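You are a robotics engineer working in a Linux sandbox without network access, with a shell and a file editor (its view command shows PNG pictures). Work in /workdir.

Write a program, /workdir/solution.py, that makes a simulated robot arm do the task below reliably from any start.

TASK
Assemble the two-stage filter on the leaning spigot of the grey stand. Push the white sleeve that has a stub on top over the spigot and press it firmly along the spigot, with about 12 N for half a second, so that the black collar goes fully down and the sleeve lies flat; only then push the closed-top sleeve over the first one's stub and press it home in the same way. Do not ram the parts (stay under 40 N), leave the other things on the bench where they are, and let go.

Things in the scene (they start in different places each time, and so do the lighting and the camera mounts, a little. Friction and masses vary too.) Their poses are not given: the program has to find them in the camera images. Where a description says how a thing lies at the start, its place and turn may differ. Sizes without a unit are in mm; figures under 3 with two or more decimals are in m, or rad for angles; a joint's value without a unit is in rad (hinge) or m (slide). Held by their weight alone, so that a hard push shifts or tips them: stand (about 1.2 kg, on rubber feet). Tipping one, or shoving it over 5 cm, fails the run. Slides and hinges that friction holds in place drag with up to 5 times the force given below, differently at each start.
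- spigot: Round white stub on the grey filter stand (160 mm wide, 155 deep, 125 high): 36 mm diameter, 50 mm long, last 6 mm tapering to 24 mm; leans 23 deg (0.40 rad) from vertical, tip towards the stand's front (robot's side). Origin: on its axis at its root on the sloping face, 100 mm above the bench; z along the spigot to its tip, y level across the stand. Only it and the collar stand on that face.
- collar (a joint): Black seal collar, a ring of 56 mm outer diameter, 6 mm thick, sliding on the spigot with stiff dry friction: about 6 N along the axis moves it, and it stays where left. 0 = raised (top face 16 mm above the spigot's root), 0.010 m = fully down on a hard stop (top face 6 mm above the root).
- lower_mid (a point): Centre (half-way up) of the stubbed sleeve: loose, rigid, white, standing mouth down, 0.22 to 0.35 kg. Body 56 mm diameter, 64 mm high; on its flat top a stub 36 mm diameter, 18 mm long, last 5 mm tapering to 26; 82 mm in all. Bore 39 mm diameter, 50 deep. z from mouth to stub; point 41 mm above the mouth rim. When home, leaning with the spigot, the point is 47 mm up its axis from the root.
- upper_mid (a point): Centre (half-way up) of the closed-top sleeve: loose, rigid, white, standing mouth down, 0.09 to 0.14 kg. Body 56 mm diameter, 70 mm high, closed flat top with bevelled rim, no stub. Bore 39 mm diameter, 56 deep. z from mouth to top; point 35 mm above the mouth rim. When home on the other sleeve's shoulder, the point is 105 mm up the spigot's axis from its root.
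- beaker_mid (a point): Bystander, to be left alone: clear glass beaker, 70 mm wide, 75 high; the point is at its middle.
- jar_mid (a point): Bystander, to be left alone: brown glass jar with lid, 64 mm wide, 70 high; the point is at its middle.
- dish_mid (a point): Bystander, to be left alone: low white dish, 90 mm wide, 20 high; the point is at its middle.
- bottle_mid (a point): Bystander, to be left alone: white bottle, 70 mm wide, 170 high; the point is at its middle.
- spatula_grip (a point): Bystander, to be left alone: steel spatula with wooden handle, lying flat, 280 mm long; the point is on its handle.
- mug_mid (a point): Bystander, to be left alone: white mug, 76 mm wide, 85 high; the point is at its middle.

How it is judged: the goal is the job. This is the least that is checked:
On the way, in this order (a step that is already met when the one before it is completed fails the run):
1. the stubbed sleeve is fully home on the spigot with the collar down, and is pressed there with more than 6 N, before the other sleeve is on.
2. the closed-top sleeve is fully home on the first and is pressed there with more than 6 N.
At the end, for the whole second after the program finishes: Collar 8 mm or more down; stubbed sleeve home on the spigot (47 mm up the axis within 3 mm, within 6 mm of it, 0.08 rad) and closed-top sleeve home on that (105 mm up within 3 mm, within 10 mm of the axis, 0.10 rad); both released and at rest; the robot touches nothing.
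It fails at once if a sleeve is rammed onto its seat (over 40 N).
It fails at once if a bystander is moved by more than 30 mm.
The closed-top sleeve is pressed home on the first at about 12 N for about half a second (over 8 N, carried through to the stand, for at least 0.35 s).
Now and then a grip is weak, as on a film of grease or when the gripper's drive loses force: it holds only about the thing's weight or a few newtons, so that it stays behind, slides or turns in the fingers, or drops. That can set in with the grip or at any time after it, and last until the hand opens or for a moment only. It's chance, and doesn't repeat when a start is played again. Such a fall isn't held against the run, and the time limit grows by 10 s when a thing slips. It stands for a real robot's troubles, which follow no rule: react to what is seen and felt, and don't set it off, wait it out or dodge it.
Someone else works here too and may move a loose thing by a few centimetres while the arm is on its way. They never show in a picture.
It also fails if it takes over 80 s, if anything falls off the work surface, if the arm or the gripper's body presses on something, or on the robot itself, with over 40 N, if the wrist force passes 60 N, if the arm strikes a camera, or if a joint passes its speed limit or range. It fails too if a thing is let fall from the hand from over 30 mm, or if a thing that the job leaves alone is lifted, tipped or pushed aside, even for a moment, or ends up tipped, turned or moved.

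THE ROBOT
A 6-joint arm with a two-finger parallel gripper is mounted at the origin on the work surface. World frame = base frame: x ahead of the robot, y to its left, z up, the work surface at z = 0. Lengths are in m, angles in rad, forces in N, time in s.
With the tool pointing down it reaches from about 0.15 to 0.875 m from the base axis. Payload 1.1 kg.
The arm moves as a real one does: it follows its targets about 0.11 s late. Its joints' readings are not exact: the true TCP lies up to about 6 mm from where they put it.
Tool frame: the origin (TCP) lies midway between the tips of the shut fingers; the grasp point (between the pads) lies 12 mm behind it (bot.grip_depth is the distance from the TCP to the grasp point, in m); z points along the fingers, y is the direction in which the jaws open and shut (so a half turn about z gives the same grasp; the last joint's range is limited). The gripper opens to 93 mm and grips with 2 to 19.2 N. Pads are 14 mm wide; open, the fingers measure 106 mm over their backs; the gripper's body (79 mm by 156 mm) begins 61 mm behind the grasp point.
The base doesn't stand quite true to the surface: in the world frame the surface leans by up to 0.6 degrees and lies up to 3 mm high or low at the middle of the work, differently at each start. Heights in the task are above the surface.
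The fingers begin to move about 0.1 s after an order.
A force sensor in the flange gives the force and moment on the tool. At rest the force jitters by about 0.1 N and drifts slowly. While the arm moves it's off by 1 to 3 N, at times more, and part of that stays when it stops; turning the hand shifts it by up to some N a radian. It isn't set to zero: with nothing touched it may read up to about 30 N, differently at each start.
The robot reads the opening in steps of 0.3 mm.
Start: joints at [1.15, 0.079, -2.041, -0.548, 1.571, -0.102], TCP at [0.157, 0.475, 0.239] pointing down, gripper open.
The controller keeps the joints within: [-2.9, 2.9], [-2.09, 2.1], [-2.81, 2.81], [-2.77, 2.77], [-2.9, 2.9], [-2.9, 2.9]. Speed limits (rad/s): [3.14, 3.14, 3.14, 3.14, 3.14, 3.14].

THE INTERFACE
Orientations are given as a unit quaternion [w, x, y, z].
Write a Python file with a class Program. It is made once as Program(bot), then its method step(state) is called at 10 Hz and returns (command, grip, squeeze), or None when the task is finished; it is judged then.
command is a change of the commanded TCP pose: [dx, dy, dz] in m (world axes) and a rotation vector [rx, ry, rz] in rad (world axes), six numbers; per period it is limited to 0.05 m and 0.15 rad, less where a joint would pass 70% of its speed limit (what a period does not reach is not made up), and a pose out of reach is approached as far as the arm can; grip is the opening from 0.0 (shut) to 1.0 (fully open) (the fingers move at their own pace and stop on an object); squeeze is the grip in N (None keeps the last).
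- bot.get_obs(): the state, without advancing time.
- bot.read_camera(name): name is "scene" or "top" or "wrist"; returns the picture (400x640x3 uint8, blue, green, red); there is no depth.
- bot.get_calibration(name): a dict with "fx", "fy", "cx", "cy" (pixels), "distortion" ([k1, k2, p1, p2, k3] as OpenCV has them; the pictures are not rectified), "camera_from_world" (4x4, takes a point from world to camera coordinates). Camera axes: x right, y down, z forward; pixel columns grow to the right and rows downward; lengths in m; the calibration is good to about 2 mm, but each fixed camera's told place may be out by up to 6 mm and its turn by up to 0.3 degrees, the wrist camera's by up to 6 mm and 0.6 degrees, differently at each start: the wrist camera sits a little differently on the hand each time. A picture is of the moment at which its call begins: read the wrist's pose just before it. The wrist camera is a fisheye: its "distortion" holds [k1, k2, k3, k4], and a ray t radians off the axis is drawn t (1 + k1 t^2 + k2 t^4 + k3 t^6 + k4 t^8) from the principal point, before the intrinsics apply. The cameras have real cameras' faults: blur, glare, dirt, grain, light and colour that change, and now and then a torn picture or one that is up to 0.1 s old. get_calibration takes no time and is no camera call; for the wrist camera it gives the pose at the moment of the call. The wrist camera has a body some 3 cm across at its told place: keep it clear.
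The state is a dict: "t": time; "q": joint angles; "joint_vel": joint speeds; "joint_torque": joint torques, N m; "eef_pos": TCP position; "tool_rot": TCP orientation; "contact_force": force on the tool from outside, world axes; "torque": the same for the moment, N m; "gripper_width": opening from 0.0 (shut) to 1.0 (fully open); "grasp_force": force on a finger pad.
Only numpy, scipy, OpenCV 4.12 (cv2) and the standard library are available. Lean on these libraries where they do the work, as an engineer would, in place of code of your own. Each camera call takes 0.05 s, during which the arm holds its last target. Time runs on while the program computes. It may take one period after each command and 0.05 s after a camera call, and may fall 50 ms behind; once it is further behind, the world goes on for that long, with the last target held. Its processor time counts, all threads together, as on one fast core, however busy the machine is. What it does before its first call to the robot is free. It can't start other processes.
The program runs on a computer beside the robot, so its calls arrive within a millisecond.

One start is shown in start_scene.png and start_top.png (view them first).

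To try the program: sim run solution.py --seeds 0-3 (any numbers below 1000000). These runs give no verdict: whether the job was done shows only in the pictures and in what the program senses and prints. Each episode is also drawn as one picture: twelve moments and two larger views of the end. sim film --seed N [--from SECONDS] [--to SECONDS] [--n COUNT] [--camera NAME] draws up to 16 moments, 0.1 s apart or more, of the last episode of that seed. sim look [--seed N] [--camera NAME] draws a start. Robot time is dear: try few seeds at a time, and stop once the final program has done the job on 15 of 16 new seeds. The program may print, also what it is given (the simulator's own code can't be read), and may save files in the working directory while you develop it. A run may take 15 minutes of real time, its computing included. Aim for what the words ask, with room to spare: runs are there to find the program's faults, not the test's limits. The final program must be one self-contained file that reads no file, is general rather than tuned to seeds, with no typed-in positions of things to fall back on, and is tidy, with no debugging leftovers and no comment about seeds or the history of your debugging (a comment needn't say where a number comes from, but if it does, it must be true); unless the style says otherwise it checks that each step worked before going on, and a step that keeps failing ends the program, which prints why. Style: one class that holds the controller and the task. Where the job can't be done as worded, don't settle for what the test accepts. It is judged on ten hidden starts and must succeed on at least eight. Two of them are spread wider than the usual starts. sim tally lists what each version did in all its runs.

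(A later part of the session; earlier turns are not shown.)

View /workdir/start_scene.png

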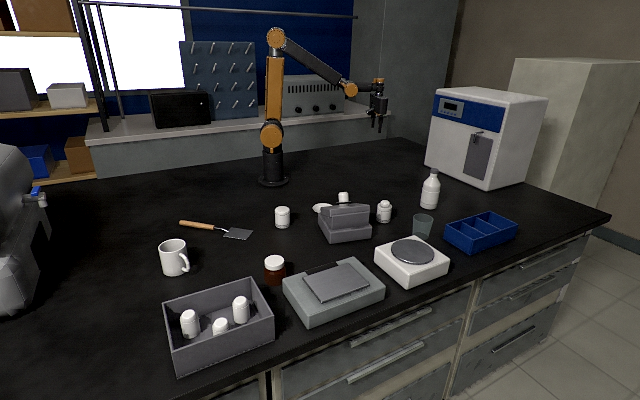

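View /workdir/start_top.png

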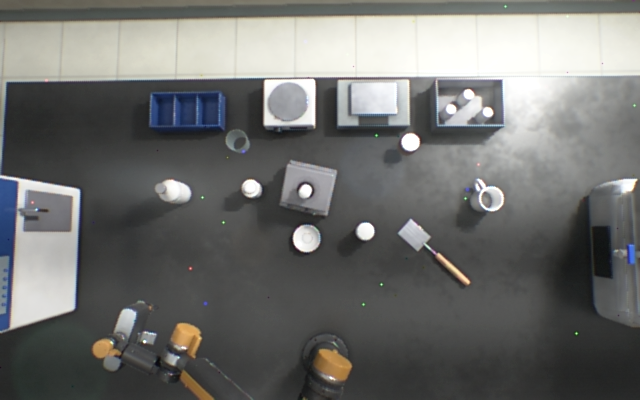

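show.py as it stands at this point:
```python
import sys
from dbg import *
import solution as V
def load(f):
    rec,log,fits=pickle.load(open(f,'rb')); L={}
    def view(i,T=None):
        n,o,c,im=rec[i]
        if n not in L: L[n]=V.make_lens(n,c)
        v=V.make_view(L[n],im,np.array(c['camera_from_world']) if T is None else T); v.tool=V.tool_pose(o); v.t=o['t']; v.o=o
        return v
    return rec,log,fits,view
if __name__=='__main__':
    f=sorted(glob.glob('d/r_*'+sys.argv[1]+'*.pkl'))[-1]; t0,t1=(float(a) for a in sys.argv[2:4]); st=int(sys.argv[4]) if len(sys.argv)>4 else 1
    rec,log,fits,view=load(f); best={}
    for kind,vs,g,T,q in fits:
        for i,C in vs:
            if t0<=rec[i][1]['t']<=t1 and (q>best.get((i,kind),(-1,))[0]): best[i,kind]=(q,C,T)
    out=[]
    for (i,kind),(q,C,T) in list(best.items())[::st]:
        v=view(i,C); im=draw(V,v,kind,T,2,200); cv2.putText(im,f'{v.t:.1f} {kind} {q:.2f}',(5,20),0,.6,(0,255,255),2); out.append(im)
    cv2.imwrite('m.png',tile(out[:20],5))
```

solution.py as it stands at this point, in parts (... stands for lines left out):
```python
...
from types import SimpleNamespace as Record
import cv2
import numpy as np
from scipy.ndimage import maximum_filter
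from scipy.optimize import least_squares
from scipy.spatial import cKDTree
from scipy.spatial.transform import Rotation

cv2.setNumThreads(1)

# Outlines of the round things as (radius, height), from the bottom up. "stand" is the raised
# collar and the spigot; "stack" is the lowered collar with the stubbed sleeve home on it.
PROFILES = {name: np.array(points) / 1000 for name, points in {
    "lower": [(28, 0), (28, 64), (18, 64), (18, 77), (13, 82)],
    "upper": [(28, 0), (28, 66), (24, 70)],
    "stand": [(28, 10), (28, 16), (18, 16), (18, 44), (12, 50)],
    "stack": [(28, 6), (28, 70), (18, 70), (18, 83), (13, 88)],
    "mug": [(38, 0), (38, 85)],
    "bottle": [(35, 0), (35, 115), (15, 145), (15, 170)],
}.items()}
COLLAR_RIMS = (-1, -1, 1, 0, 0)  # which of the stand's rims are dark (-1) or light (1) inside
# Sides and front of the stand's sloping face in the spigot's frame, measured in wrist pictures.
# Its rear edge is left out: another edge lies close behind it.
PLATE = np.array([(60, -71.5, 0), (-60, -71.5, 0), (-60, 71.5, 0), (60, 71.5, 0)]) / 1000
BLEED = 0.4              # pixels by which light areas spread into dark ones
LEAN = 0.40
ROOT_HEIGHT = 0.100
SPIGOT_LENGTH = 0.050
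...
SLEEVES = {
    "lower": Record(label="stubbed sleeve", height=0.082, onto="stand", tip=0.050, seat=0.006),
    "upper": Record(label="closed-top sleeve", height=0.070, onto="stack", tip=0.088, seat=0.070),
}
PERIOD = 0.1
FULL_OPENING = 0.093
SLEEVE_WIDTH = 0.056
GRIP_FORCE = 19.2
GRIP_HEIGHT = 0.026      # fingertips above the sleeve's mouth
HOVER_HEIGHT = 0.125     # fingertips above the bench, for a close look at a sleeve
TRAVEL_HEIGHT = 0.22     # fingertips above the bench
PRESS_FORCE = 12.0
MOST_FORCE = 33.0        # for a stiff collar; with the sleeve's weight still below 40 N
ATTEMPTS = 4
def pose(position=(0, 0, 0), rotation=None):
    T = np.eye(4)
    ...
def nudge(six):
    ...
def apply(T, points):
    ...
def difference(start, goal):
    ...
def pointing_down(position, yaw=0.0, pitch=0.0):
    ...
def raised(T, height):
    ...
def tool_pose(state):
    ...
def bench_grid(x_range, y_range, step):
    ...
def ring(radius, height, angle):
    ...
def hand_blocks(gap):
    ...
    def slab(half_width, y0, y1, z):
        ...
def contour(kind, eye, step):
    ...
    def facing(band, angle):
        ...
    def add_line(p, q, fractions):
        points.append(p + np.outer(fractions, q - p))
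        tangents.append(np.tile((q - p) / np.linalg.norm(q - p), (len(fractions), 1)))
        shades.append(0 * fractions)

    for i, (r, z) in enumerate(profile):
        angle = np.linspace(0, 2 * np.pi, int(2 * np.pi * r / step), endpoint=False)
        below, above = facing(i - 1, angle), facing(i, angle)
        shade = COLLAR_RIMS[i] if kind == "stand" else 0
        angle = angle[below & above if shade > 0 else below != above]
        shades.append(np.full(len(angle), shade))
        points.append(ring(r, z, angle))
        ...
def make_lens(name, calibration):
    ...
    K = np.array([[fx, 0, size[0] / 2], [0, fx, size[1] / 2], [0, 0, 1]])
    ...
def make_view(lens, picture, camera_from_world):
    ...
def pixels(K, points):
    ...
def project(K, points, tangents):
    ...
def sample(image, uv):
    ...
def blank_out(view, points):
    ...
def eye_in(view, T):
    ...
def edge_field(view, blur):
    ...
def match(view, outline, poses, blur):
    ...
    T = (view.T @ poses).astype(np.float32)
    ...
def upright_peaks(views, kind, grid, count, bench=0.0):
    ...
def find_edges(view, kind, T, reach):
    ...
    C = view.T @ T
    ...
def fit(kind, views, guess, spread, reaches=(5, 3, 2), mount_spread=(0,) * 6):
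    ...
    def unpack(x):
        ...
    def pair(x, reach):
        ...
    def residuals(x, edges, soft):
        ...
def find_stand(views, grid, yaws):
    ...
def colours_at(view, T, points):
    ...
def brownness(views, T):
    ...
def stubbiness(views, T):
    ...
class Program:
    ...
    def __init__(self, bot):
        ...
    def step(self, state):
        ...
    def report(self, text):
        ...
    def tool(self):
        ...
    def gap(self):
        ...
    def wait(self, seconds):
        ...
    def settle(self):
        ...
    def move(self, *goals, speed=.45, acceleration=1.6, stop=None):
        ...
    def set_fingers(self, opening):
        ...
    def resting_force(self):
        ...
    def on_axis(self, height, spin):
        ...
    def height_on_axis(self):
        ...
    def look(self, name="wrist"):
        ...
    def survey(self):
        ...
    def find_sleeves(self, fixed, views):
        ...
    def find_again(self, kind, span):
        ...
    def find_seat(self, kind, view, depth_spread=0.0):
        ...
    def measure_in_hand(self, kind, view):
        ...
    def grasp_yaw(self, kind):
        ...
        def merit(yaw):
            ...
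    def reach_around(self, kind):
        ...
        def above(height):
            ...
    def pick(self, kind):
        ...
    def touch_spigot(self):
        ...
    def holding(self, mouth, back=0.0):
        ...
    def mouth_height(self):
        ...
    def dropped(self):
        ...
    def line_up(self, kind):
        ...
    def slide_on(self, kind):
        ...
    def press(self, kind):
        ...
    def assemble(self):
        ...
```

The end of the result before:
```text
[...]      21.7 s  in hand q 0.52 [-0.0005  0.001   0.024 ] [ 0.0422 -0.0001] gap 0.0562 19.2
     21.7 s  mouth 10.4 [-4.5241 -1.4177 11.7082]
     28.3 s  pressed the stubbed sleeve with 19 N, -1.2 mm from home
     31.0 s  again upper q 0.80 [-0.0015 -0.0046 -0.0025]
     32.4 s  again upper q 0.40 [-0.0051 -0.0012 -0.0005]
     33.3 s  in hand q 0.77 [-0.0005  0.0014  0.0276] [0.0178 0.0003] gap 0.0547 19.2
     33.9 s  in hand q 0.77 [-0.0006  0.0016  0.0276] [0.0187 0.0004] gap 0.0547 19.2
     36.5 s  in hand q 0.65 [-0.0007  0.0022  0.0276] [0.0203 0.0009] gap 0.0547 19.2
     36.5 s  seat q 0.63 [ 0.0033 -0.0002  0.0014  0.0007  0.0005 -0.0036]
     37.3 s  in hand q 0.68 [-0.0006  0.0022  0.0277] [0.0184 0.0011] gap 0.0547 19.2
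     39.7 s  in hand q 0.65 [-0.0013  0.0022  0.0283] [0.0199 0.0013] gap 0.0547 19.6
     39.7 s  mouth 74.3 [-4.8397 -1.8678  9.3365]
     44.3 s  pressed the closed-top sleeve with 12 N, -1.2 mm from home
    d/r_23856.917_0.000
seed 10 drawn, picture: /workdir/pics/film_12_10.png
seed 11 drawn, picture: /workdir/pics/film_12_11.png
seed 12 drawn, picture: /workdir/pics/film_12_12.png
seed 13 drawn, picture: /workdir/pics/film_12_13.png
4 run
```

```bash
cd /workdir; python3 show.py 989 12 40; grep -E "slide" d/r_23856.989_0.000.txt | cut -c1-100
```

View /workdir/m.png

```text
 18.3 slide [-0.0035  0.8072 58.5472] [ 0.1832 -0.1164  0.3296] 0.0559 18.9
 18.4 slide [ 0.2097  0.8611 58.6758] [ 0.0332 -0.1099 -0.1957] 0.0559 18.9
 18.5 slide [ 0.8496  0.9593 58.5546] [-0.1634 -0.1517 -0.1236] 0.0559 18.9
 18.6 slide [ 0.6959  0.8442 57.1699] [ 0.0793 -0.9441 -0.0359] 0.0559 18.9
 18.7 slide [ 0.4964  0.8172 55.6803] [ 0.8202 -0.3548 -0.7644] 0.0559 18.9
 18.8 slide [ 0.4046  0.8056 54.3216] [1.2293 0.3583 0.0219] 0.0559 18.9
 18.9 slide [ 0.3701  0.8142 53.0466] [ 0.6827  0.2339 -0.0174] 0.0559 18.9
 19.0 slide [ 0.3801  0.8232 51.8118] [0.8308 0.1997 0.203 ] 0.0559 18.9
 19.1 slide [ 0.381   0.831  50.5971] [0.6607 0.1378 0.1047] 0.0559 18.9
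 19.2 slide [ 0.3763  0.8341 49.3892] [0.3617 0.6715 0.1586] 0.0559 18.9
 19.3 slide [ 0.375   0.8363 48.1858] [0.6197 0.3833 0.0248] 0.0559 18.9
 19.4 slide [ 0.3739  0.8359 46.9832] [0.6793 0.7565 0.5833] 0.0559 18.9
 19.5 slide [ 0.3724  0.8381 45.7814] [ 0.7926  0.6764 -0.0378] 0.0559 18.9
 19.6 slide [ 0.3453  0.8652 44.594 ] [-0.7797  0.1147  0.8126] 0.0559 18.9
 19.7 slide [ 0.2181  0.9433 43.4401] [-1.1757  0.0904  2.789 ] 0.0559 19.0
 19.8 slide [ 0.1082  0.9904 42.3291] [-1.6542 -0.2182  4.0466] 0.0559 19.0
 19.9 slide [ 0.0585  0.9622 41.4031] [-2.0777 -0.3328  4.7986] 0.0559 19.1
 20.0 slide [ 0.1148  0.8976 40.624 ] [-2.1757  0.0165  4.6326] 0.0559 19.1
 20.1 slide [ 0.0795  0.8516 39.9462] [-2.7757  0.062   5.3401] 0.0559 19.1
 20.2 slide [ 0.023   0.8076 39.2365] [-2.3613 -0.0509  5.257 ] 0.0559 19.1
 20.3 slide [-0.1078  0.7833 38.1745] [-1.132  -0.2026  4.854 ] 0.0559 19.1
 20.4 slide [-1.2623  0.7852 36.2157] [-2.7105  0.5966  0.3504] 0.0559 19.0
 20.5 slide [-1.2469  0.8492 34.841 ] [-2.6708 -0.2112  1.46  ] 0.0559 19.1
 20.6 slide [-1.3215  0.9124 32.7355] [-2.7042  0.8966  0.8181] 0.0559 19.1
 20.7 slide [-1.4114  0.8803 30.3884] [-3.2429  0.9784  0.7334] 0.0559 19.1
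 20.8 slide [-1.5189  0.8804 27.9863] [-2.9087 -0.0468  0.6158] 0.0559 19.1
 20.9 slide [-1.6398  0.8897 25.5639] [-3.8553  0.0344  1.1172] 0.0559 19.1
 21.0 slide [-1.7697  0.8976 23.1336] [-3.2626  0.4876  1.2481] 0.0559 19.1
 21.1 slide [-1.9072  0.9001 20.7428] [-3.7458  0.3458  1.168 ] 0.0559 19.1
 21.2 slide [-2.0645  0.8859 18.5145] [-3.4677  0.3391  0.6619] 0.0559 19.1
 21.3 slide [-2.1409  0.8749 17.1809] [-3.0444  0.4123  0.9588] 0.0559 19.1
 21.4 slide [-2.2068  0.8738 16.1294] [-2.6346  1.0094  1.2628] 0.0559 19.1
 21.5 slide [-2.2874  0.8611 15.0156] [-2.2277  0.4733  0.8872] 0.0559 19.0
 21.6 slide [-2.3676  0.8506 13.8713] [-2.0464 -0.2069 -0.0522] 0.0559 19.0
 21.7 slide [-2.4496  0.8293 12.6902] [-1.5632 -0.4603  1.0144] 0.0559 19.0
 21.8 slide [-2.5334  0.8053 11.4919] [-1.0734 -0.426   0.1887] 0.0559 19.0
 36.4 slide [ 0.2338  0.6483 96.493 ] [-0.0719  0.079  -0.1841] 0.0545 19.1
 36.5 slide [ 0.4267  0.6623 96.6175] [ 0.0001 -0.3466 -0.3807] 0.0545 19.1
 36.6 slide [ 0.9181  0.7311 96.3911] [ 1.0204 -0.2105 -0.0086] 0.0545 19.1
 36.7 slide [ 0.7323  0.8131 95.0024] [ 0.6383 -0.4013 -0.6319] 0.0545 19.1
 36.8 slide [ 0.5689  0.8824 93.5405] [ 0.4489 -0.3491 -0.1702] 0.0545 19.1
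 36.9 slide [ 0.5196  0.8124 92.1952] [ 0.6754 -0.6769 -0.6626] 0.0545 19.1
 37.0 slide [ 0.5031  0.7324 90.9217] [-0.0197 -0.5645 -0.0675] 0.0545 19.1
 37.1 slide [ 0.4922  0.7247 89.6896] [0.2844 0.0937 0.2346] 0.0545 19.1
 37.2 slide [ 0.4879  0.7147 88.4737] [ 0.7055 -0.4782 -0.2236] 0.0545 19.1
 37.3 slide [ 0.4857  0.7122 87.2673] [ 0.8789 -0.7002  0.0969] 0.0545 19.1
 37.4 slide [ 0.4843  0.712  86.0629] [ 0.4663 -0.7892  0.3069] 0.0545 19.1
 37.5 slide [ 0.4893  0.7117 84.8607] [ 0.5077 -0.6533 -0.1334] 0.0545 19.1
 37.6 slide [ 0.4906  0.7123 83.6614] [ 0.1089 -0.8746  0.1392] 0.0545 19.1
 37.7 slide [ 0.4895  0.713  82.4605] [ 0.3615 -0.6774  0.396 ] 0.0545 19.1
 37.8 slide [ 0.4897  0.7066 81.2601] [ 0.5148 -1.2009 -0.2944] 0.0545 19.1
 37.9 slide [ 0.4887  0.7021 80.0596] [ 0.4651 -0.1682 -0.9496] 0.0545 19.1
 38.0 slide [ 0.4905  0.6741 78.8612] [ 0.3896 -0.4552 -1.0711] 0.0545 19.1
 38.1 slide [ 0.4382  0.7513 77.7288] [-1.8048 -0.3201  2.6762] 0.0545 18.9
 38.2 slide [ 0.4284  0.8232 76.6001] [-2.8938 -0.8409  4.5438] 0.0545 18.9
 38.3 slide [ 0.2725  0.8113 74.9037] [-3.1519 -0.5009  5.1021] 0.0545 19.0
```

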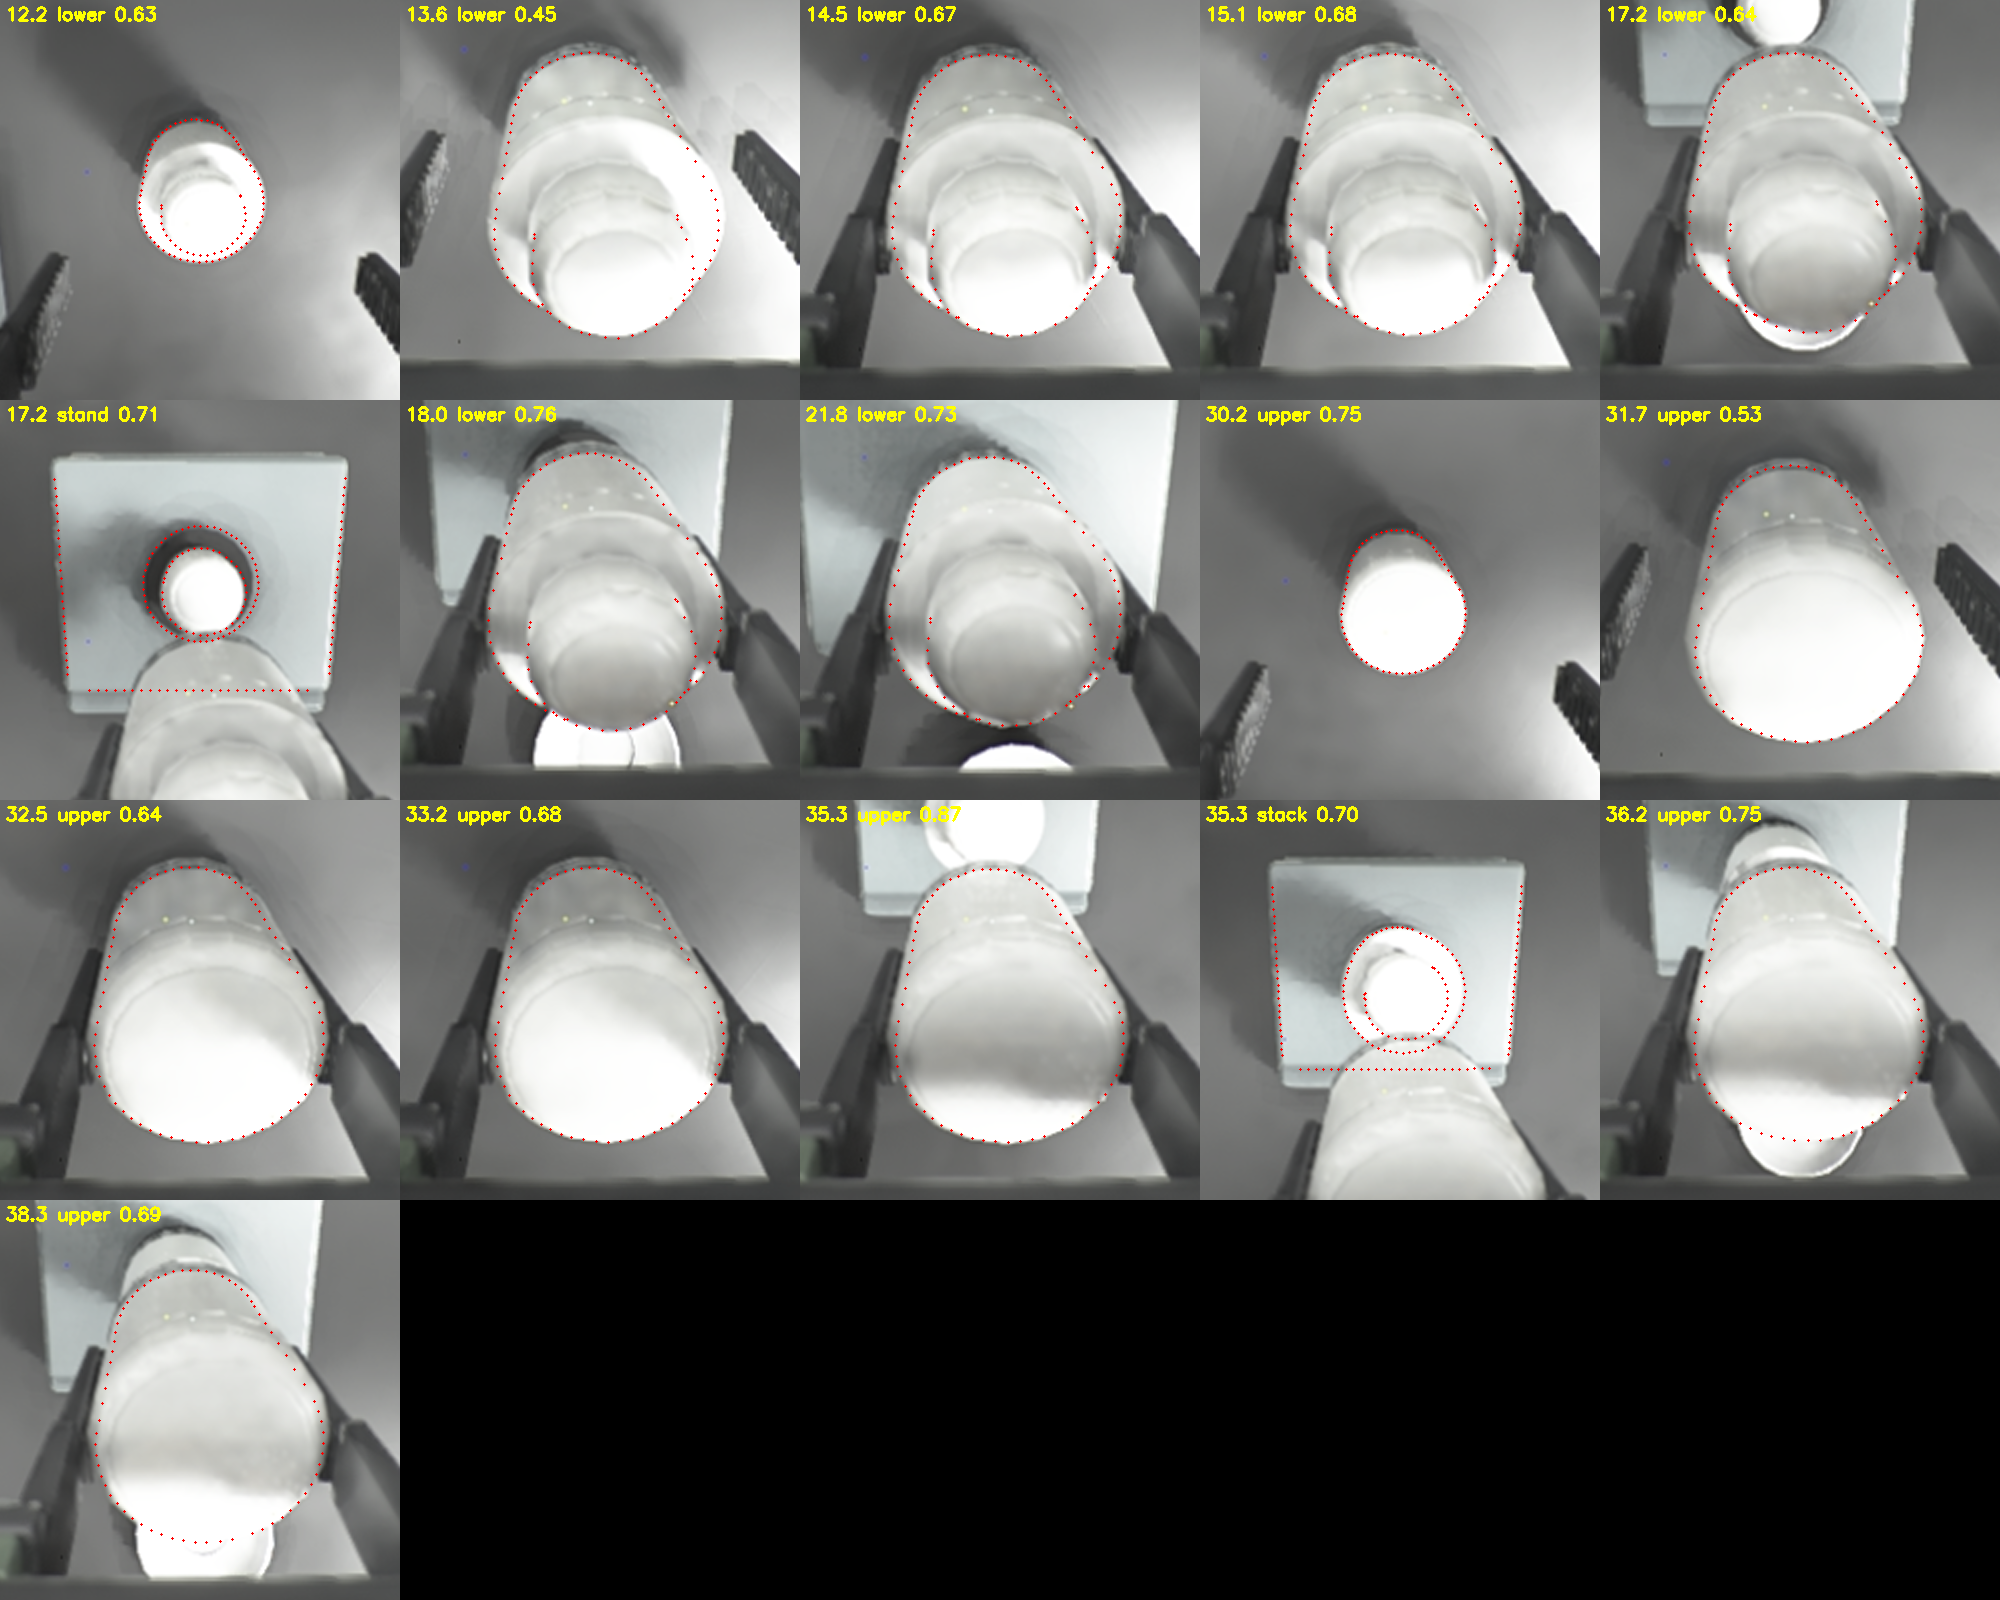

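```bash
cd /workdir; cat > t6.py <<'E'
from show import *
from solution import *
out=[]
F=[pickle.load(open(f,'rb'))[0] for f in sorted(glob.glob('d/p1*'))]
def mk(r):
    n,o,c,im=r; v=make_view(make_lens(n,c),im,np.array(c['camera_from_world'])); v.tool=tool_pose(o); return v
for i,j,kind,c in ((4,9,'lower',(.46,.35)),(5,9,'upper',(.515,-.255)),(0,9,'upper',(.415,.25)),(2,6,'lower',(.62,-.17)),(5,8,'lower',(.435,.255)),(2,8,'upper',(.58,.23))):
    v=mk(F[i][j]); f=fit(kind,[v],pose((*c,0)),(.01,.01,.005,0,0,0),(8,6,4,2,2)); e=eye_in(v,f.pose); b=np.arctan2(e[1],e[0])
    Z,A=np.mgrid[.08:-.01:-.0002,-1.4:1.4:.01]
    im=cv2.remap(v.colour,pixels(v.K,apply(v.T@f.pose,ring(.028,Z,A+b))).astype('f4'),None,cv2.INTER_CUBIC)
    for y in range(0,450,50): cv2.line(im,(0,y),(25,y),(0,0,255))
    out.append(np.vstack([im[:450,:280],cv2.resize(draw(V,v,kind,f.pose,4,110),(280,280))]))
A=np.hstack(out)
out=[]
for fn in sorted(glob.glob('d/r_*.pkl'))[:5]:
    rec,log,fits,view=load(fn)
    ids=[vs[0][0] for k,vs,g,T,q in fits if k=='lower' and rec[vs[0][0]][1]['gripper_width']<.7 and len(vs)==1]
    ids=sorted(set(ids)); a,b=ids[0],ids[-2]
    im=np.dstack([view(a).grey,view(b).grey,view(b).grey])[160:350,320:480].clip(0,255).astype('u1'); out.append(cv2.resize(im,None,fx=2.1,fy=2.1,interpolation=cv2.INTER_CUBIC))
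cv2.imwrite('m.png',np.vstack([A,np.hstack(out)]))
E
python3 t6.py
```

View /workdir/m.png

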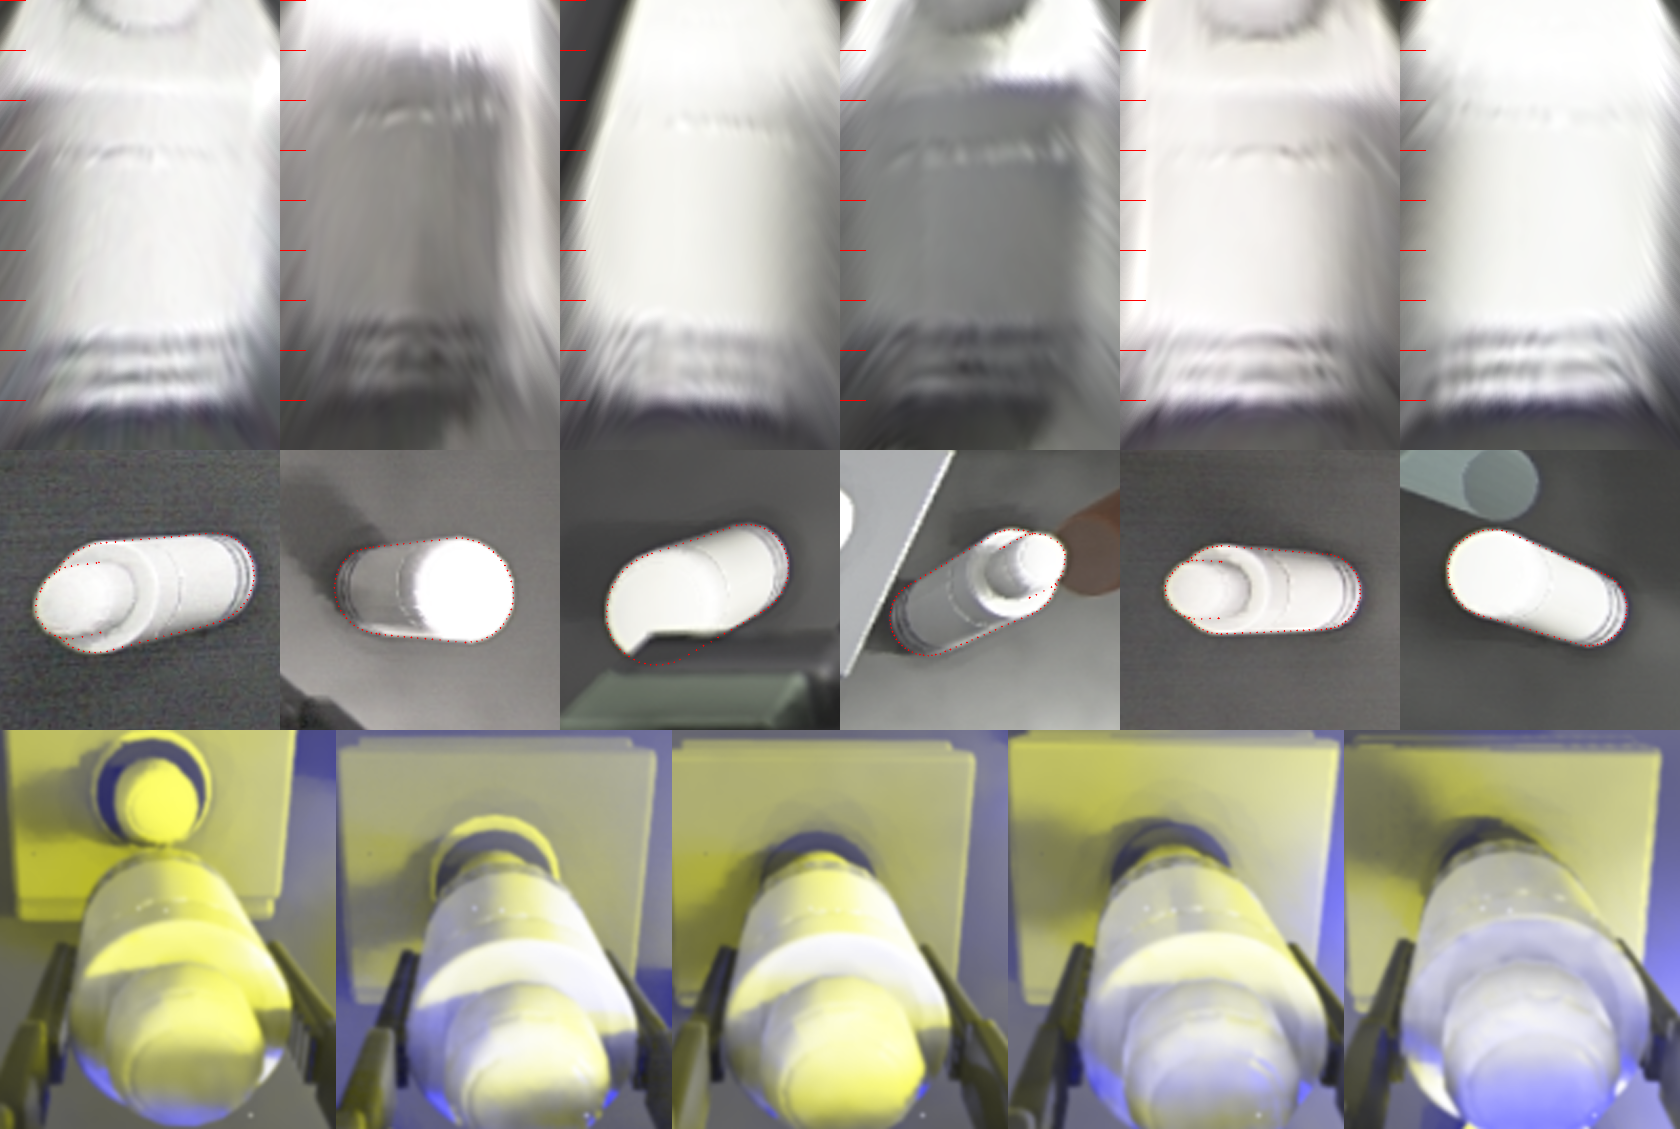

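```bash
cd /workdir; python3 - <<'E'
s=open('solution.py').read()
s=s.replace('''"lower": [(28, 0), (28, 64),''','''"lower": [(28, 0), (28, 14), (28, 64),''').replace('''"upper": [(28, 0), (28, 66)''','''"upper": [(28, 0), (28, 14), (28, 66)''')
s=s.replace('''COLLAR_RIMS = (-1, -1, 1, 0, 0)  # which of the stand's rims are dark (-1) or light (1) inside
''','''# Rims, by their place in the profile, that also show where they are not part of the silhouette
# (top of the sleeves' dark band, shoulder, foot of the spigot), and rims that are known to be
# light (1) or dark (-1) on their inner side.
CREASES = {("lower", 1), ("upper", 1), ("lower", 2), ("stand", 2)}
SHADES = {("lower", 1): 1, ("upper", 1): 1, ("stand", 0): -1, ("stand", 1): -1, ("stand", 2): 1}
''')
s=s.replace('''        shade = COLLAR_RIMS[i] if kind == "stand" else 0
        angle = angle[below & above if shade > 0 else below != above]
        shades.append(np.full(len(angle), shade))
''','''        angle = angle[below | above if (kind, i) in CREASES else below != above]
        shades.append(np.full(len(angle), SHADES.get((kind, i), 0)))
''')
open('solution.py','w').write(s)
E
cat > t7.py <<'E'
from show import *
from solution import *
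import solution as V
out=[]
for fn in sorted(glob.glob('d/r_*.pkl'))[:5]:
    rec,log,fits,view=load(fn); seen=set(); print(fn)
    for k,vs,g,T,q in fits:
        i,C=vs[0]
        if k in SLEEVES and rec[i][1]['gripper_width']<.7 and i not in seen and rec[i][1]['t']>10:
            seen.add(i); v=view(i,C)
            for b in hand_blocks(v.o['gripper_width']*.093): blank_out(v,apply(v.tool,b))
            H=np.linalg.inv(v.tool)@T; txt=f'{v.t:5.1f} {k} old {H[:3,3]*1000} {H[0,2]:.3f} |'
            for ps in (0,.1):
                fs=[fit(k,[v],v.tool@pointing_down((x,0,z)),(.005,.003,.008,.005,ps,0),(6,4,2,2)) for z in (.018,.026,.034) for x in (-.003,.003)]
                f=max(fs,key=lambda f:f.quality); H=np.linalg.inv(v.tool)@f.pose
                txt+=f' {np.round(H[:3,3]*1000,1)} {H[0,2]:.3f} q{f.quality:.2f} n{sum(g.quality>f.quality-.04 for g in fs)}|'
            print(txt)
            if len(seen) in (1,3,4,8): out.append(draw(V,v,k,f.pose,2.3,170))
cv2.imwrite('m.png',tile(out,5))
E
python3 t7.py
```

View /workdir/m.png

```text
d/r_23659.171_0.000.pkl
 17.1 lower old [ 0.2281  0.0269 27.4016] 0.011 | [ 0.4  0.1 27.9] -0.000 q0.73 n3| [-0.2 -0.  27.6] 0.019 q0.80 n4|
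 18.0 lower old [ 0.3779 -0.0586 27.2452] 0.011 | [ 0.2  0.1 28.1] -0.000 q0.74 n4| [ 0.1 -0.  27.3] 0.018 q0.81 n4|
 20.2 lower old [ 0.2631  0.188  27.2829] 0.009 | [ 0.1  0.2 27.9] 0.000 q0.65 n5| [-0.2  0.2 27.5] 0.017 q0.70 n4|
 20.9 lower old [ 0.6093  0.0213 26.9262] 0.009 | [ 0.   0.2 28.4] 0.000 q0.68 n4| [-0.3  0.2 28. ] 0.016 q0.75 n4|
 37.4 upper old [-1.8505  0.3531 29.9248] 0.022 | [-2.3  0.5 31.6] -0.000 q0.83 n4| [-2.3  0.2 29.4] 0.050 q0.87 n4|
 38.3 upper old [-1.5206  0.3181 29.539 ] 0.025 | [-2.   0.4 31.2] 0.000 q0.85 n4| [-2.1  0.3 30.6] 0.023 q0.87 n4|
 40.9 upper old [-1.7085  0.3152 29.2238] 0.037 | [-1.9  0.5 31.3] 0.000 q0.83 n4| [-1.9  0.5 31.3] 0.002 q0.83 n4|
 41.6 upper old [-2.2195  0.5463 29.589 ] 0.041 | [-2.1  0.6 31.5] -0.000 q0.87 n4| [-2.2  0.5 31. ] 0.016 q0.88 n4|
d/r_23856.875_0.000.pkl
 14.0 lower old [ 0.3606 -0.2459 24.8289] -0.006 | [-0.8  0.2 30.1] 0.000 q0.64 n2| [ 0.6 -0.4 23.4] 0.026 q0.70 n2|
 14.7 lower old [ 0.7092 -0.3185 24.4771] -0.004 | [-0.6  0.1 29.8] 0.000 q0.61 n4| [ 0.8 -0.4 23.3] 0.024 q0.70 n2|
 17.0 lower old [ 0.3405 -0.4056 26.141 ] 0.017 | [ 0.1 -0.2 27.6] -0.000 q0.71 n4| [ 0.  -0.4 26. ] 0.016 q0.72 n3|
 17.9 lower old [ 0.3138 -0.3292 25.3812] 0.015 | [ 0.3 -0.3 26.1] -0.000 q0.60 n3| [-0.2 -0.4 25.7] 0.022 q0.68 n3|
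 21.4 lower old [ 1.8466 -0.7844 23.2029] 0.002 | [ 1.3 -0.9 23.7] -0.000 q0.67 n2| [ 0.7 -0.7 24.7] 0.016 q0.71 n1|
 31.7 upper old [ 1.8436 -0.4888 25.0623] 0.003 | [ 1.9 -0.6 25.1] -0.000 q0.72 n2| [ 1.8 -0.7 24.7] 0.012 q0.72 n2|
 32.4 upper old [ 2.1826 -0.4358 24.8915] -0.001 | [ 2.1 -0.5 24.9] -0.000 q0.81 n4| [ 2.  -0.5 25.5] -0.015 q0.82 n3|
 34.6 upper old [ 2.2483 -0.43   25.0429] 0.007 | [ 1.9 -0.4 25.7] 0.000 q0.74 n4| [ 1.8 -0.4 25.5] 0.005 q0.73 n3|
 35.5 upper old [ 1.9405 -0.3376 25.2066] 0.011 | [ 1.9 -0.3 25.7] -0.000 q0.84 n4| [ 1.8 -0.3 26. ] -0.006 q0.84 n4|
 38.4 upper old [ 1.3679 -0.4571 25.1143] 0.027 | [ 1.3 -0.5 26.2] 0.000 q0.83 n4| [ 1.3 -0.5 25.5] 0.015 q0.85 n3|
d/r_23856.913_0.000.pkl
 13.7 lower old [-0.5091 -1.2373 24.7501] 0.021 | [ 0.4 -1.4 24.8] -0.000 q0.73 n1| [-0.1 -1.4 24.1] 0.030 q0.89 n3|
 14.3 lower old [-0.2335 -1.3746 24.4615] 0.022 | [ 0.5 -1.4 24.9] -0.000 q0.78 n3| [ 0.  -1.4 24.1] 0.027 q0.90 n4|
 16.2 lower old [-0.3553 -1.3402 26.6765] 0.029 | [-0.6 -1.3 28.4] 0.000 q0.67 n4| [-0.5 -1.2 27.4] 0.018 q0.75 n4|
 17.0 lower old [-0.6539 -1.4366 27.2046] 0.032 | [-0.7 -1.3 28.7] 0.000 q0.65 n4| [-0.8 -1.2 28.1] 0.017 q0.69 n4|
 20.5 lower old [-1.0538 -1.3426 26.4268] 0.035 | [-0.8 -1.3 28.6] -0.000 q0.62 n4| [-0.8 -1.1 26.7] 0.027 q0.69 n4|
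 30.7 upper old [-1.6079 -1.1844 26.5049] 0.014 | [-1.3 -1.1 26.8] -0.000 q0.87 n4| [-1.4 -1.4 24.4] 0.064 q0.95 n3|
 31.4 upper old [-1.4087 -1.2402 25.9422] 0.026 | [-1.  -1.1 26.5] 0.000 q0.89 n4| [-1.2 -1.4 24.7] 0.054 q0.92 n4|
 33.3 upper old [-1.4035 -1.1985 25.8881] 0.037 | [-1.4 -1.1 27.2] 0.000 q0.80 n4| [-1.6 -1.  26.4] 0.026 q0.82 n4|
 34.2 upper old [-1.704  -1.1547 25.9988] 0.045 | [-1.6 -1.  27.4] -0.000 q0.86 n4| [-1.9 -1.  27.1] 0.024 q0.87 n4|
 36.9 upper old [-2.4705 -0.9476 26.5391] 0.053 | [-2.3 -0.7 28.5] 0.000 q0.86 n4| [-2.5 -1.  26.8] 0.043 q0.86 n4|
d/r_23856.917_0.000.pkl
 14.8 lower old [-0.36    0.6511 24.9664] 0.004 | [ 0.9  1.2 22.7] -0.000 q0.67 n3| [ 0.9  1.1 21.4] 0.027 q0.83 n1|
 15.4 lower old [ 0.5018  0.9866 22.9481] 0.009 | [ 0.8  1.1 22.9] 0.000 q0.72 n2| [ 0.9  1.  21.4] 0.027 q0.82 n1|
 17.4 lower old [ 0.4159  1.3915 22.7593] 0.012 | [-1.1  1.7 29.6] -0.000 q0.62 n4| [ 0.5  0.9 21.2] 0.032 q0.78 n1|
 18.2 lower old [ 0.4731  0.9607 22.4026] 0.019 | [ 0.4  1.  24.2] 0.000 q0.64 n4| [ 0.3  1.1 22.2] 0.029 q0.71 n2|
 21.7 lower old [-0.4827  0.9708 23.9934] 0.042 | [-0.   1.  23.9] -0.000 q0.55 n2| [-0.7  1.1 24.1] 0.043 q0.67 n3|
 33.3 upper old [-0.4995  1.3927 27.5944] 0.018 | [ 4.8  0.9 23.6] 0.000 q0.85 n1| [ 4.6  0.7 22.8] 0.023 q0.86 n1|
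 33.9 upper old [-0.5871  1.6026 27.6076] 0.019 | [ 4.9  0.9 23.5] 0.000 q0.87 n1| [ 4.7  0.8 23. ] 0.014 q0.90 n1|
 36.5 upper old [-0.6766  2.206  27.6035] 0.020 | [ 4.8  1.1 23.5] 0.000 q0.77 n3| [ 4.6  0.9 22.8] 0.017 q0.76 n2|
 37.3 upper old [-0.6413  2.1683 27.681 ] 0.018 | [ 4.7  1.1 23.4] 0.000 q0.81 n2| [ 4.6  1.  23.1] 0.014 q0.81 n2|
 39.7 upper old [-1.304   2.2125 28.3346] 0.020 | [ 4.   1.2 24.3] -0.000 q0.79 n3| [ 3.8  1.  22.9] 0.037 q0.79 n3|
d/r_23856.989_0.000.pkl
 14.5 lower old [-0.5056  0.878  26.3165] 0.024 | [ 4.   0.3 23.7] -0.000 q0.76 n2| [ 4.   0.2 22.5] 0.023 q0.81 n1|
 15.1 lower old [-0.3447  0.6561 25.4652] 0.036 | [ 4.1  0.3 23.5] -0.000 q0.77 n2| [ 4.1  0.2 22.2] 0.026 q0.78 n1|
 17.2 lower old [-0.5884  0.4762 24.8276] 0.053 | [ 4.   0.4 23.7] -0.000 q0.74 n2| [ 3.8  0.3 22.6] 0.027 q0.80 n1|
 18.0 lower old [-0.7605  0.2581 24.5589] 0.067 | [ 4.1  0.3 23.8] -0.000 q0.73 n2| [ 3.9  0.3 22.6] 0.027 q0.77 n1|
 21.8 lower old [-1.5857  0.5082 25.5245] 0.097 | [ 2.2  0.2 27.5] 0.000 q0.52 n1| [ 1.7  0.3 24. ] 0.071 q0.63 n1|
 32.5 upper old [-1.621   1.2242 27.4567] 0.017 | [ 3.   0.9 24. ] -0.000 q0.88 n3| [ 2.9  0.8 23.5] 0.014 q0.87 n2|
 33.2 upper old [-2.1414  1.3274 27.8326] 0.020 | [ 3.1  0.9 24. ] 0.000 q0.86 n3| [ 3.   0.8 23.7] 0.007 q0.86 n2|
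 35.3 upper old [-2.452   1.2696 27.8611] 0.025 | [ 3.   0.9 24. ] -0.000 q0.88 n3| [ 2.8  0.8 23.3] 0.019 q0.89 n2|
 36.2 upper old [-2.5047  1.1875 27.7183] 0.030 | [ 2.8  1.1 24.3] 0.000 q0.75 n2| [ 2.8  1.1 24.3] -0.001 q0.75 n2|
 38.3 upper old [-3.8723  1.1648 27.9743] 0.038 | [ 1.2  0.8 25.3] -0.000 q0.70 n2| [ 1.   0.8 25. ] 0.014 q0.70 n2|
```

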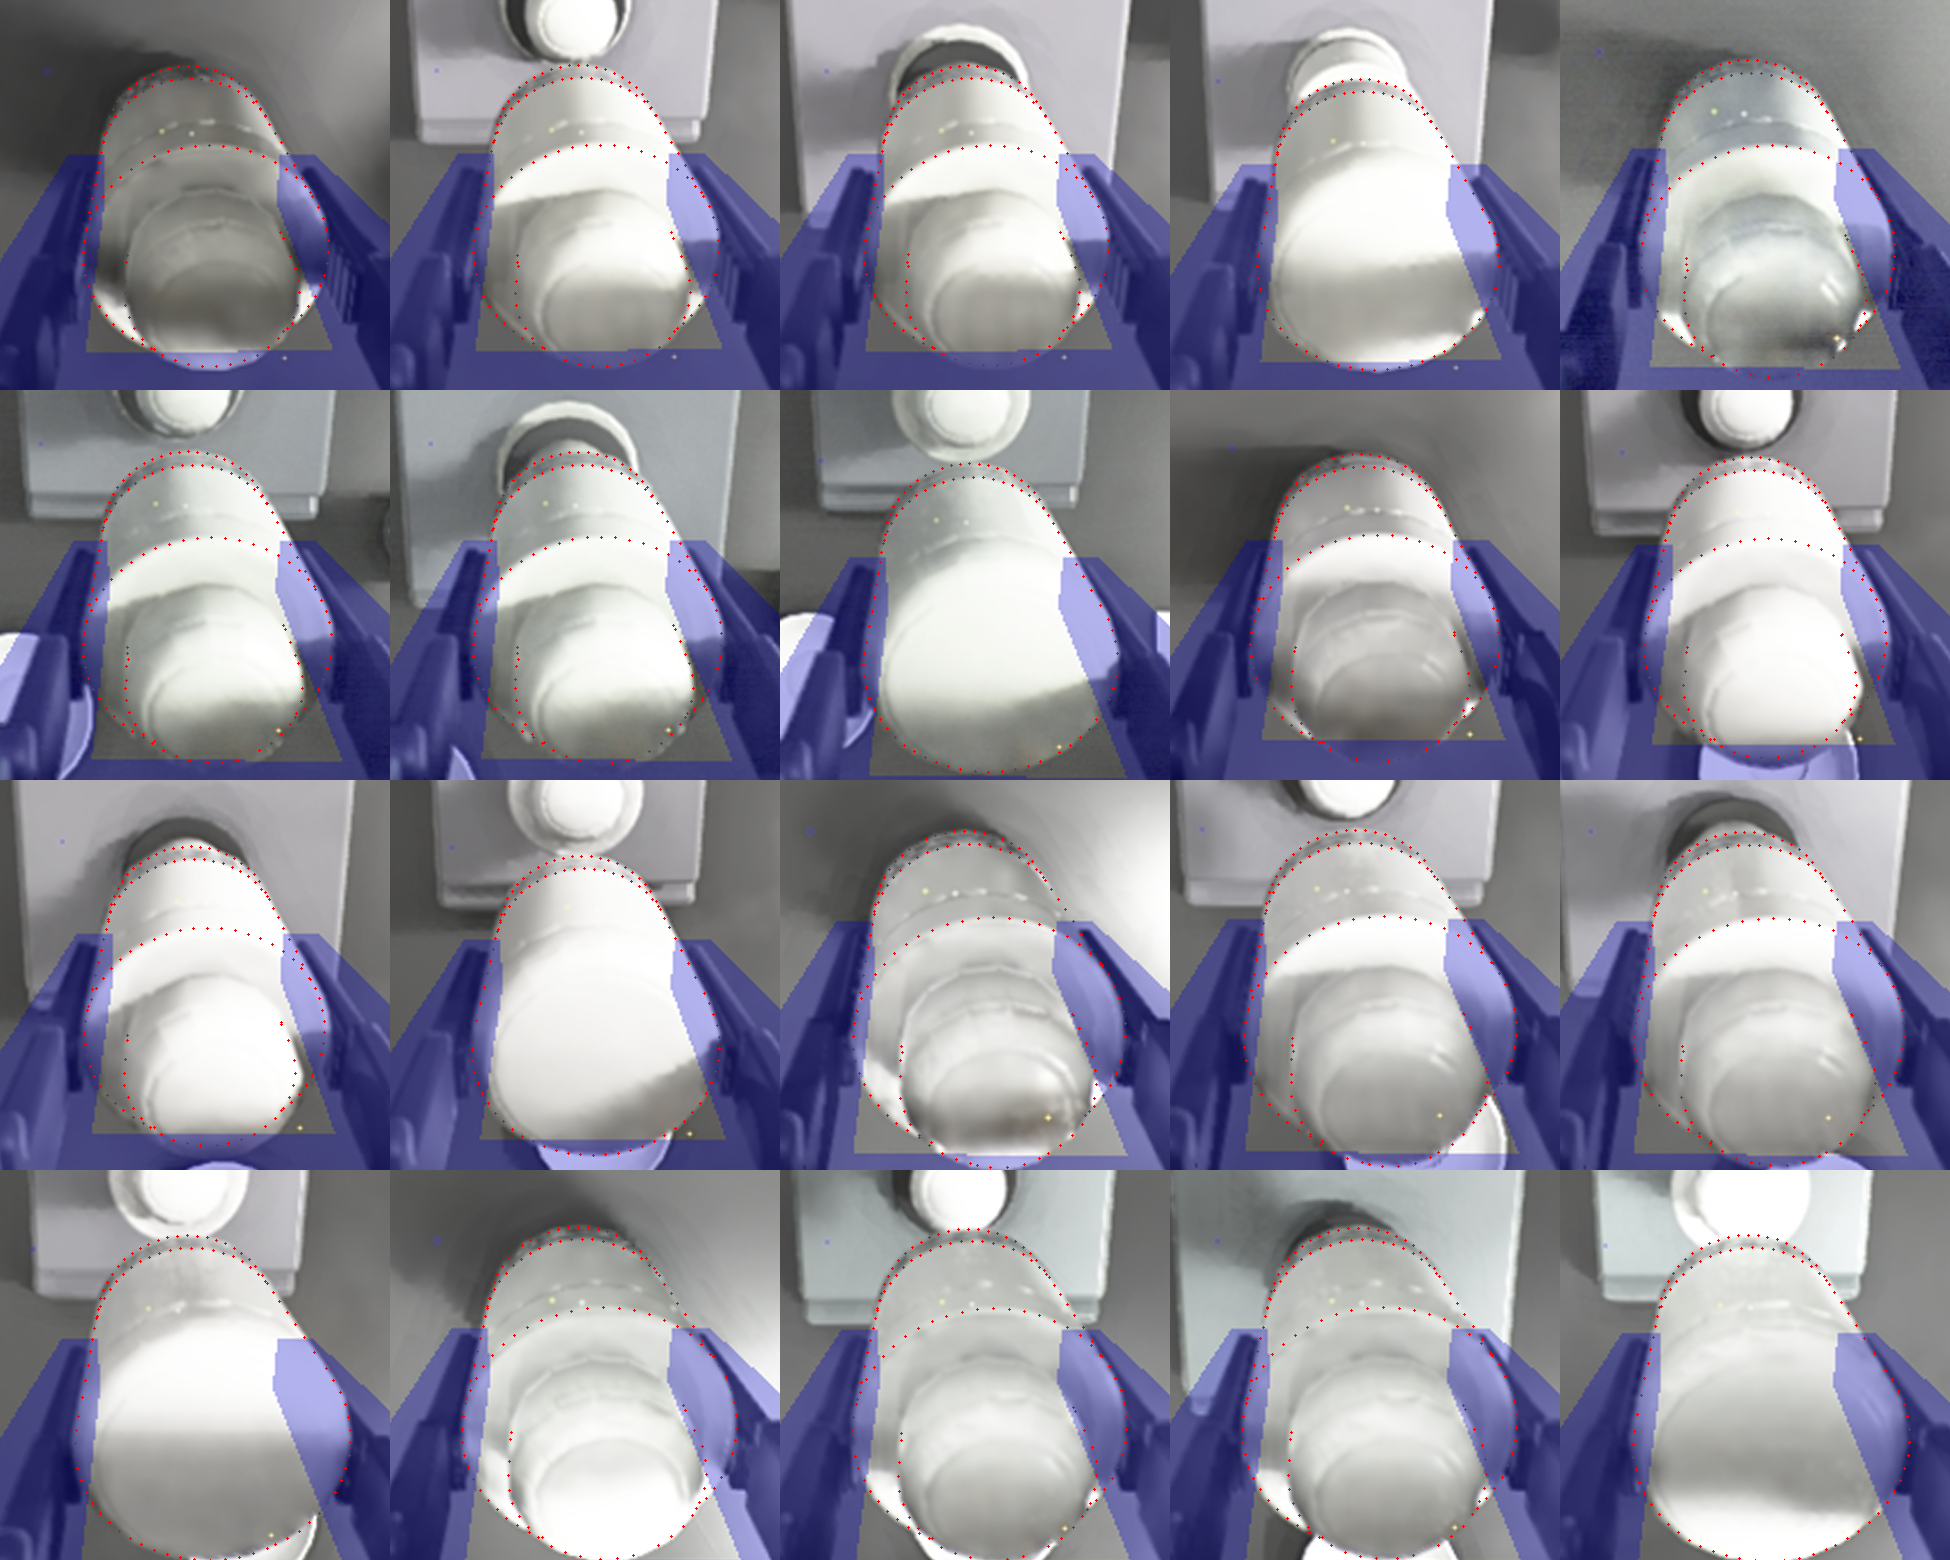

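```bash
cd /workdir; cat > t8.py <<'E'
from show import *
from solution import *
import solution as V
body=np.array([(x,y,z) for x in(-.04,.04) for y in(-.075,.075) for z in(-.108,-.125)])
for fn in sorted(glob.glob('d/r_*.pkl'))[:5]:
    rec,log,fits,view=load(fn); print(fn)
    for kind in SLEEVES:
        L={vs[0][0]:(vs[0][1],T) for k,vs,g,T,q in fits if k==kind and rec[vs[0][0]][1]['t']>10 and rec[vs[0][0]][1]['gripper_width']>.9}
        ids=sorted(L)[-2:]; vs=[view(i,L[i][0]) for i in ids]
        fs=[fit(kind,vs,L[ids[0]][1]@pose((0,0,z)),(.01,.01,.01,0,0,0),(6,4,2,2)) for z in(-.005,0,.005)]
        f=max(fs,key=lambda f:f.quality); H=np.linalg.inv(vs[1].tool)@f.pose
        one=[(fit(kind,[v],f.pose,(.01,.01,.01,0,0,0),(3,2,2)).pose-f.pose)[2,3]*1000 for v in vs]
        v=vs[1]; e=find_edges(v,kind,f.pose,2); p=e.points; C=v.T@f.pose; rad=p*(1,1,0); r=np.linalg.norm(rad,axis=1); rad/=r[:,None]
        J=((pixels(v.K,apply(C,p+rad*.001))-pixels(v.K,apply(C,p)))*e.normals).sum(1); d=e.offset/J
        eye=eye_in(v,f.pose); near=rad@eye/np.hypot(*eye[:2])>.3
        txt=''
        for i,(rr,z) in enumerate(PROFILES[kind]):
            for nm,nn in (('n',near),('f',~near)):
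                m=(abs(r-rr)<1e-5)&(abs(p[:,2]-z)<1e-5)&nn
                if m.sum()>3: txt+=f' {i}{nm}:{np.median(d[m]):.2f}({m.sum()})'
        print(kind,f'q{f.quality:.2f}',np.round(H[:3,3]*1000,1),'z',round(f.pose[2,3]*1000,1),np.round(one,1),txt)
E
python3 t8.py; grep -h -E "felt|stand at" d/r_*.txt
```

```text
d/r_23659.171_0.000.pkl
lower q0.13 [ 8.6 70.1 16.9] z 6.0 [2.5 2.4]  0n:0.88(4) 2n:0.41(5)
upper q0.11 [-58.3 -48.6  26.3] z -0.5 [0.7 0.7]  0n:-0.01(9)
d/r_23856.875_0.000.pkl
lower q0.11 [-43.9 -55.6  22.6] z -9.4 [ 0.  -0.9]  0n:0.05(4) 2f:0.35(6)
upper q0.17 [-50.5 -53.2  20. ] z -4.2 [-0.5  2. ]  0n:-0.85(6)
d/r_23856.913_0.000.pkl
lower q0.12 [17.7 55.4 11.5] z 7.5 [3.3 0.1]  0n:0.56(6) 2n:0.13(6) 2f:0.14(5)
upper q0.16 [-18.2  68.8  29.3] z -8.9 [ 1.3 -0.7]  0n:-0.46(11) 1n:-0.81(7) 3f:-0.35(9)
d/r_23856.917_0.000.pkl
lower q0.12 [-69.9  70.3  23.1] z -8.5 [1.3 1.3]  0n:0.38(5) 2n:-0.20(6)
upper q0.11 [-39.  -57.9  33.5] z -17.8 [ 0.3 -1.5]  0n:0.25(8)
d/r_23856.989_0.000.pkl
lower q0.10 [ -4.5 -66.2  26.4] z -7.2 [1.1 0.1]  0n:0.11(10) 2f:0.03(6) 4f:0.06(4)
upper q0.12 [-15.6 -61.1  29.9] z -13.8 [-0.6 -0.3]  0n:-0.11(5) 3f:0.05(6)
  4.3 stand at [ 0.617 -0.086  0.101], match 0.80 mount [0.0003 0.0013 0.0001]
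  4.3 stand at [ 0.531 -0.097  0.098], match 0.81 mount [0.0019 0.0031 0.0046]
  9.5 felt -4.4 10.1
  4.3 stand at [ 0.59  -0.048  0.099], match 0.90 mount [-0.0019  0.0021  0.0051]
  9.5 felt -3.3 8.9
  4.3 stand at [0.617 0.025 0.099], match 0.88 mount [ 0.0011 -0.0003  0.0008]
  9.8 felt -6.5 11.0
  4.3 stand at [ 0.534 -0.004  0.101], match 0.84 mount [-0.0003 -0.0013 -0.0009]
  9.8 felt -6.3 11.0
```

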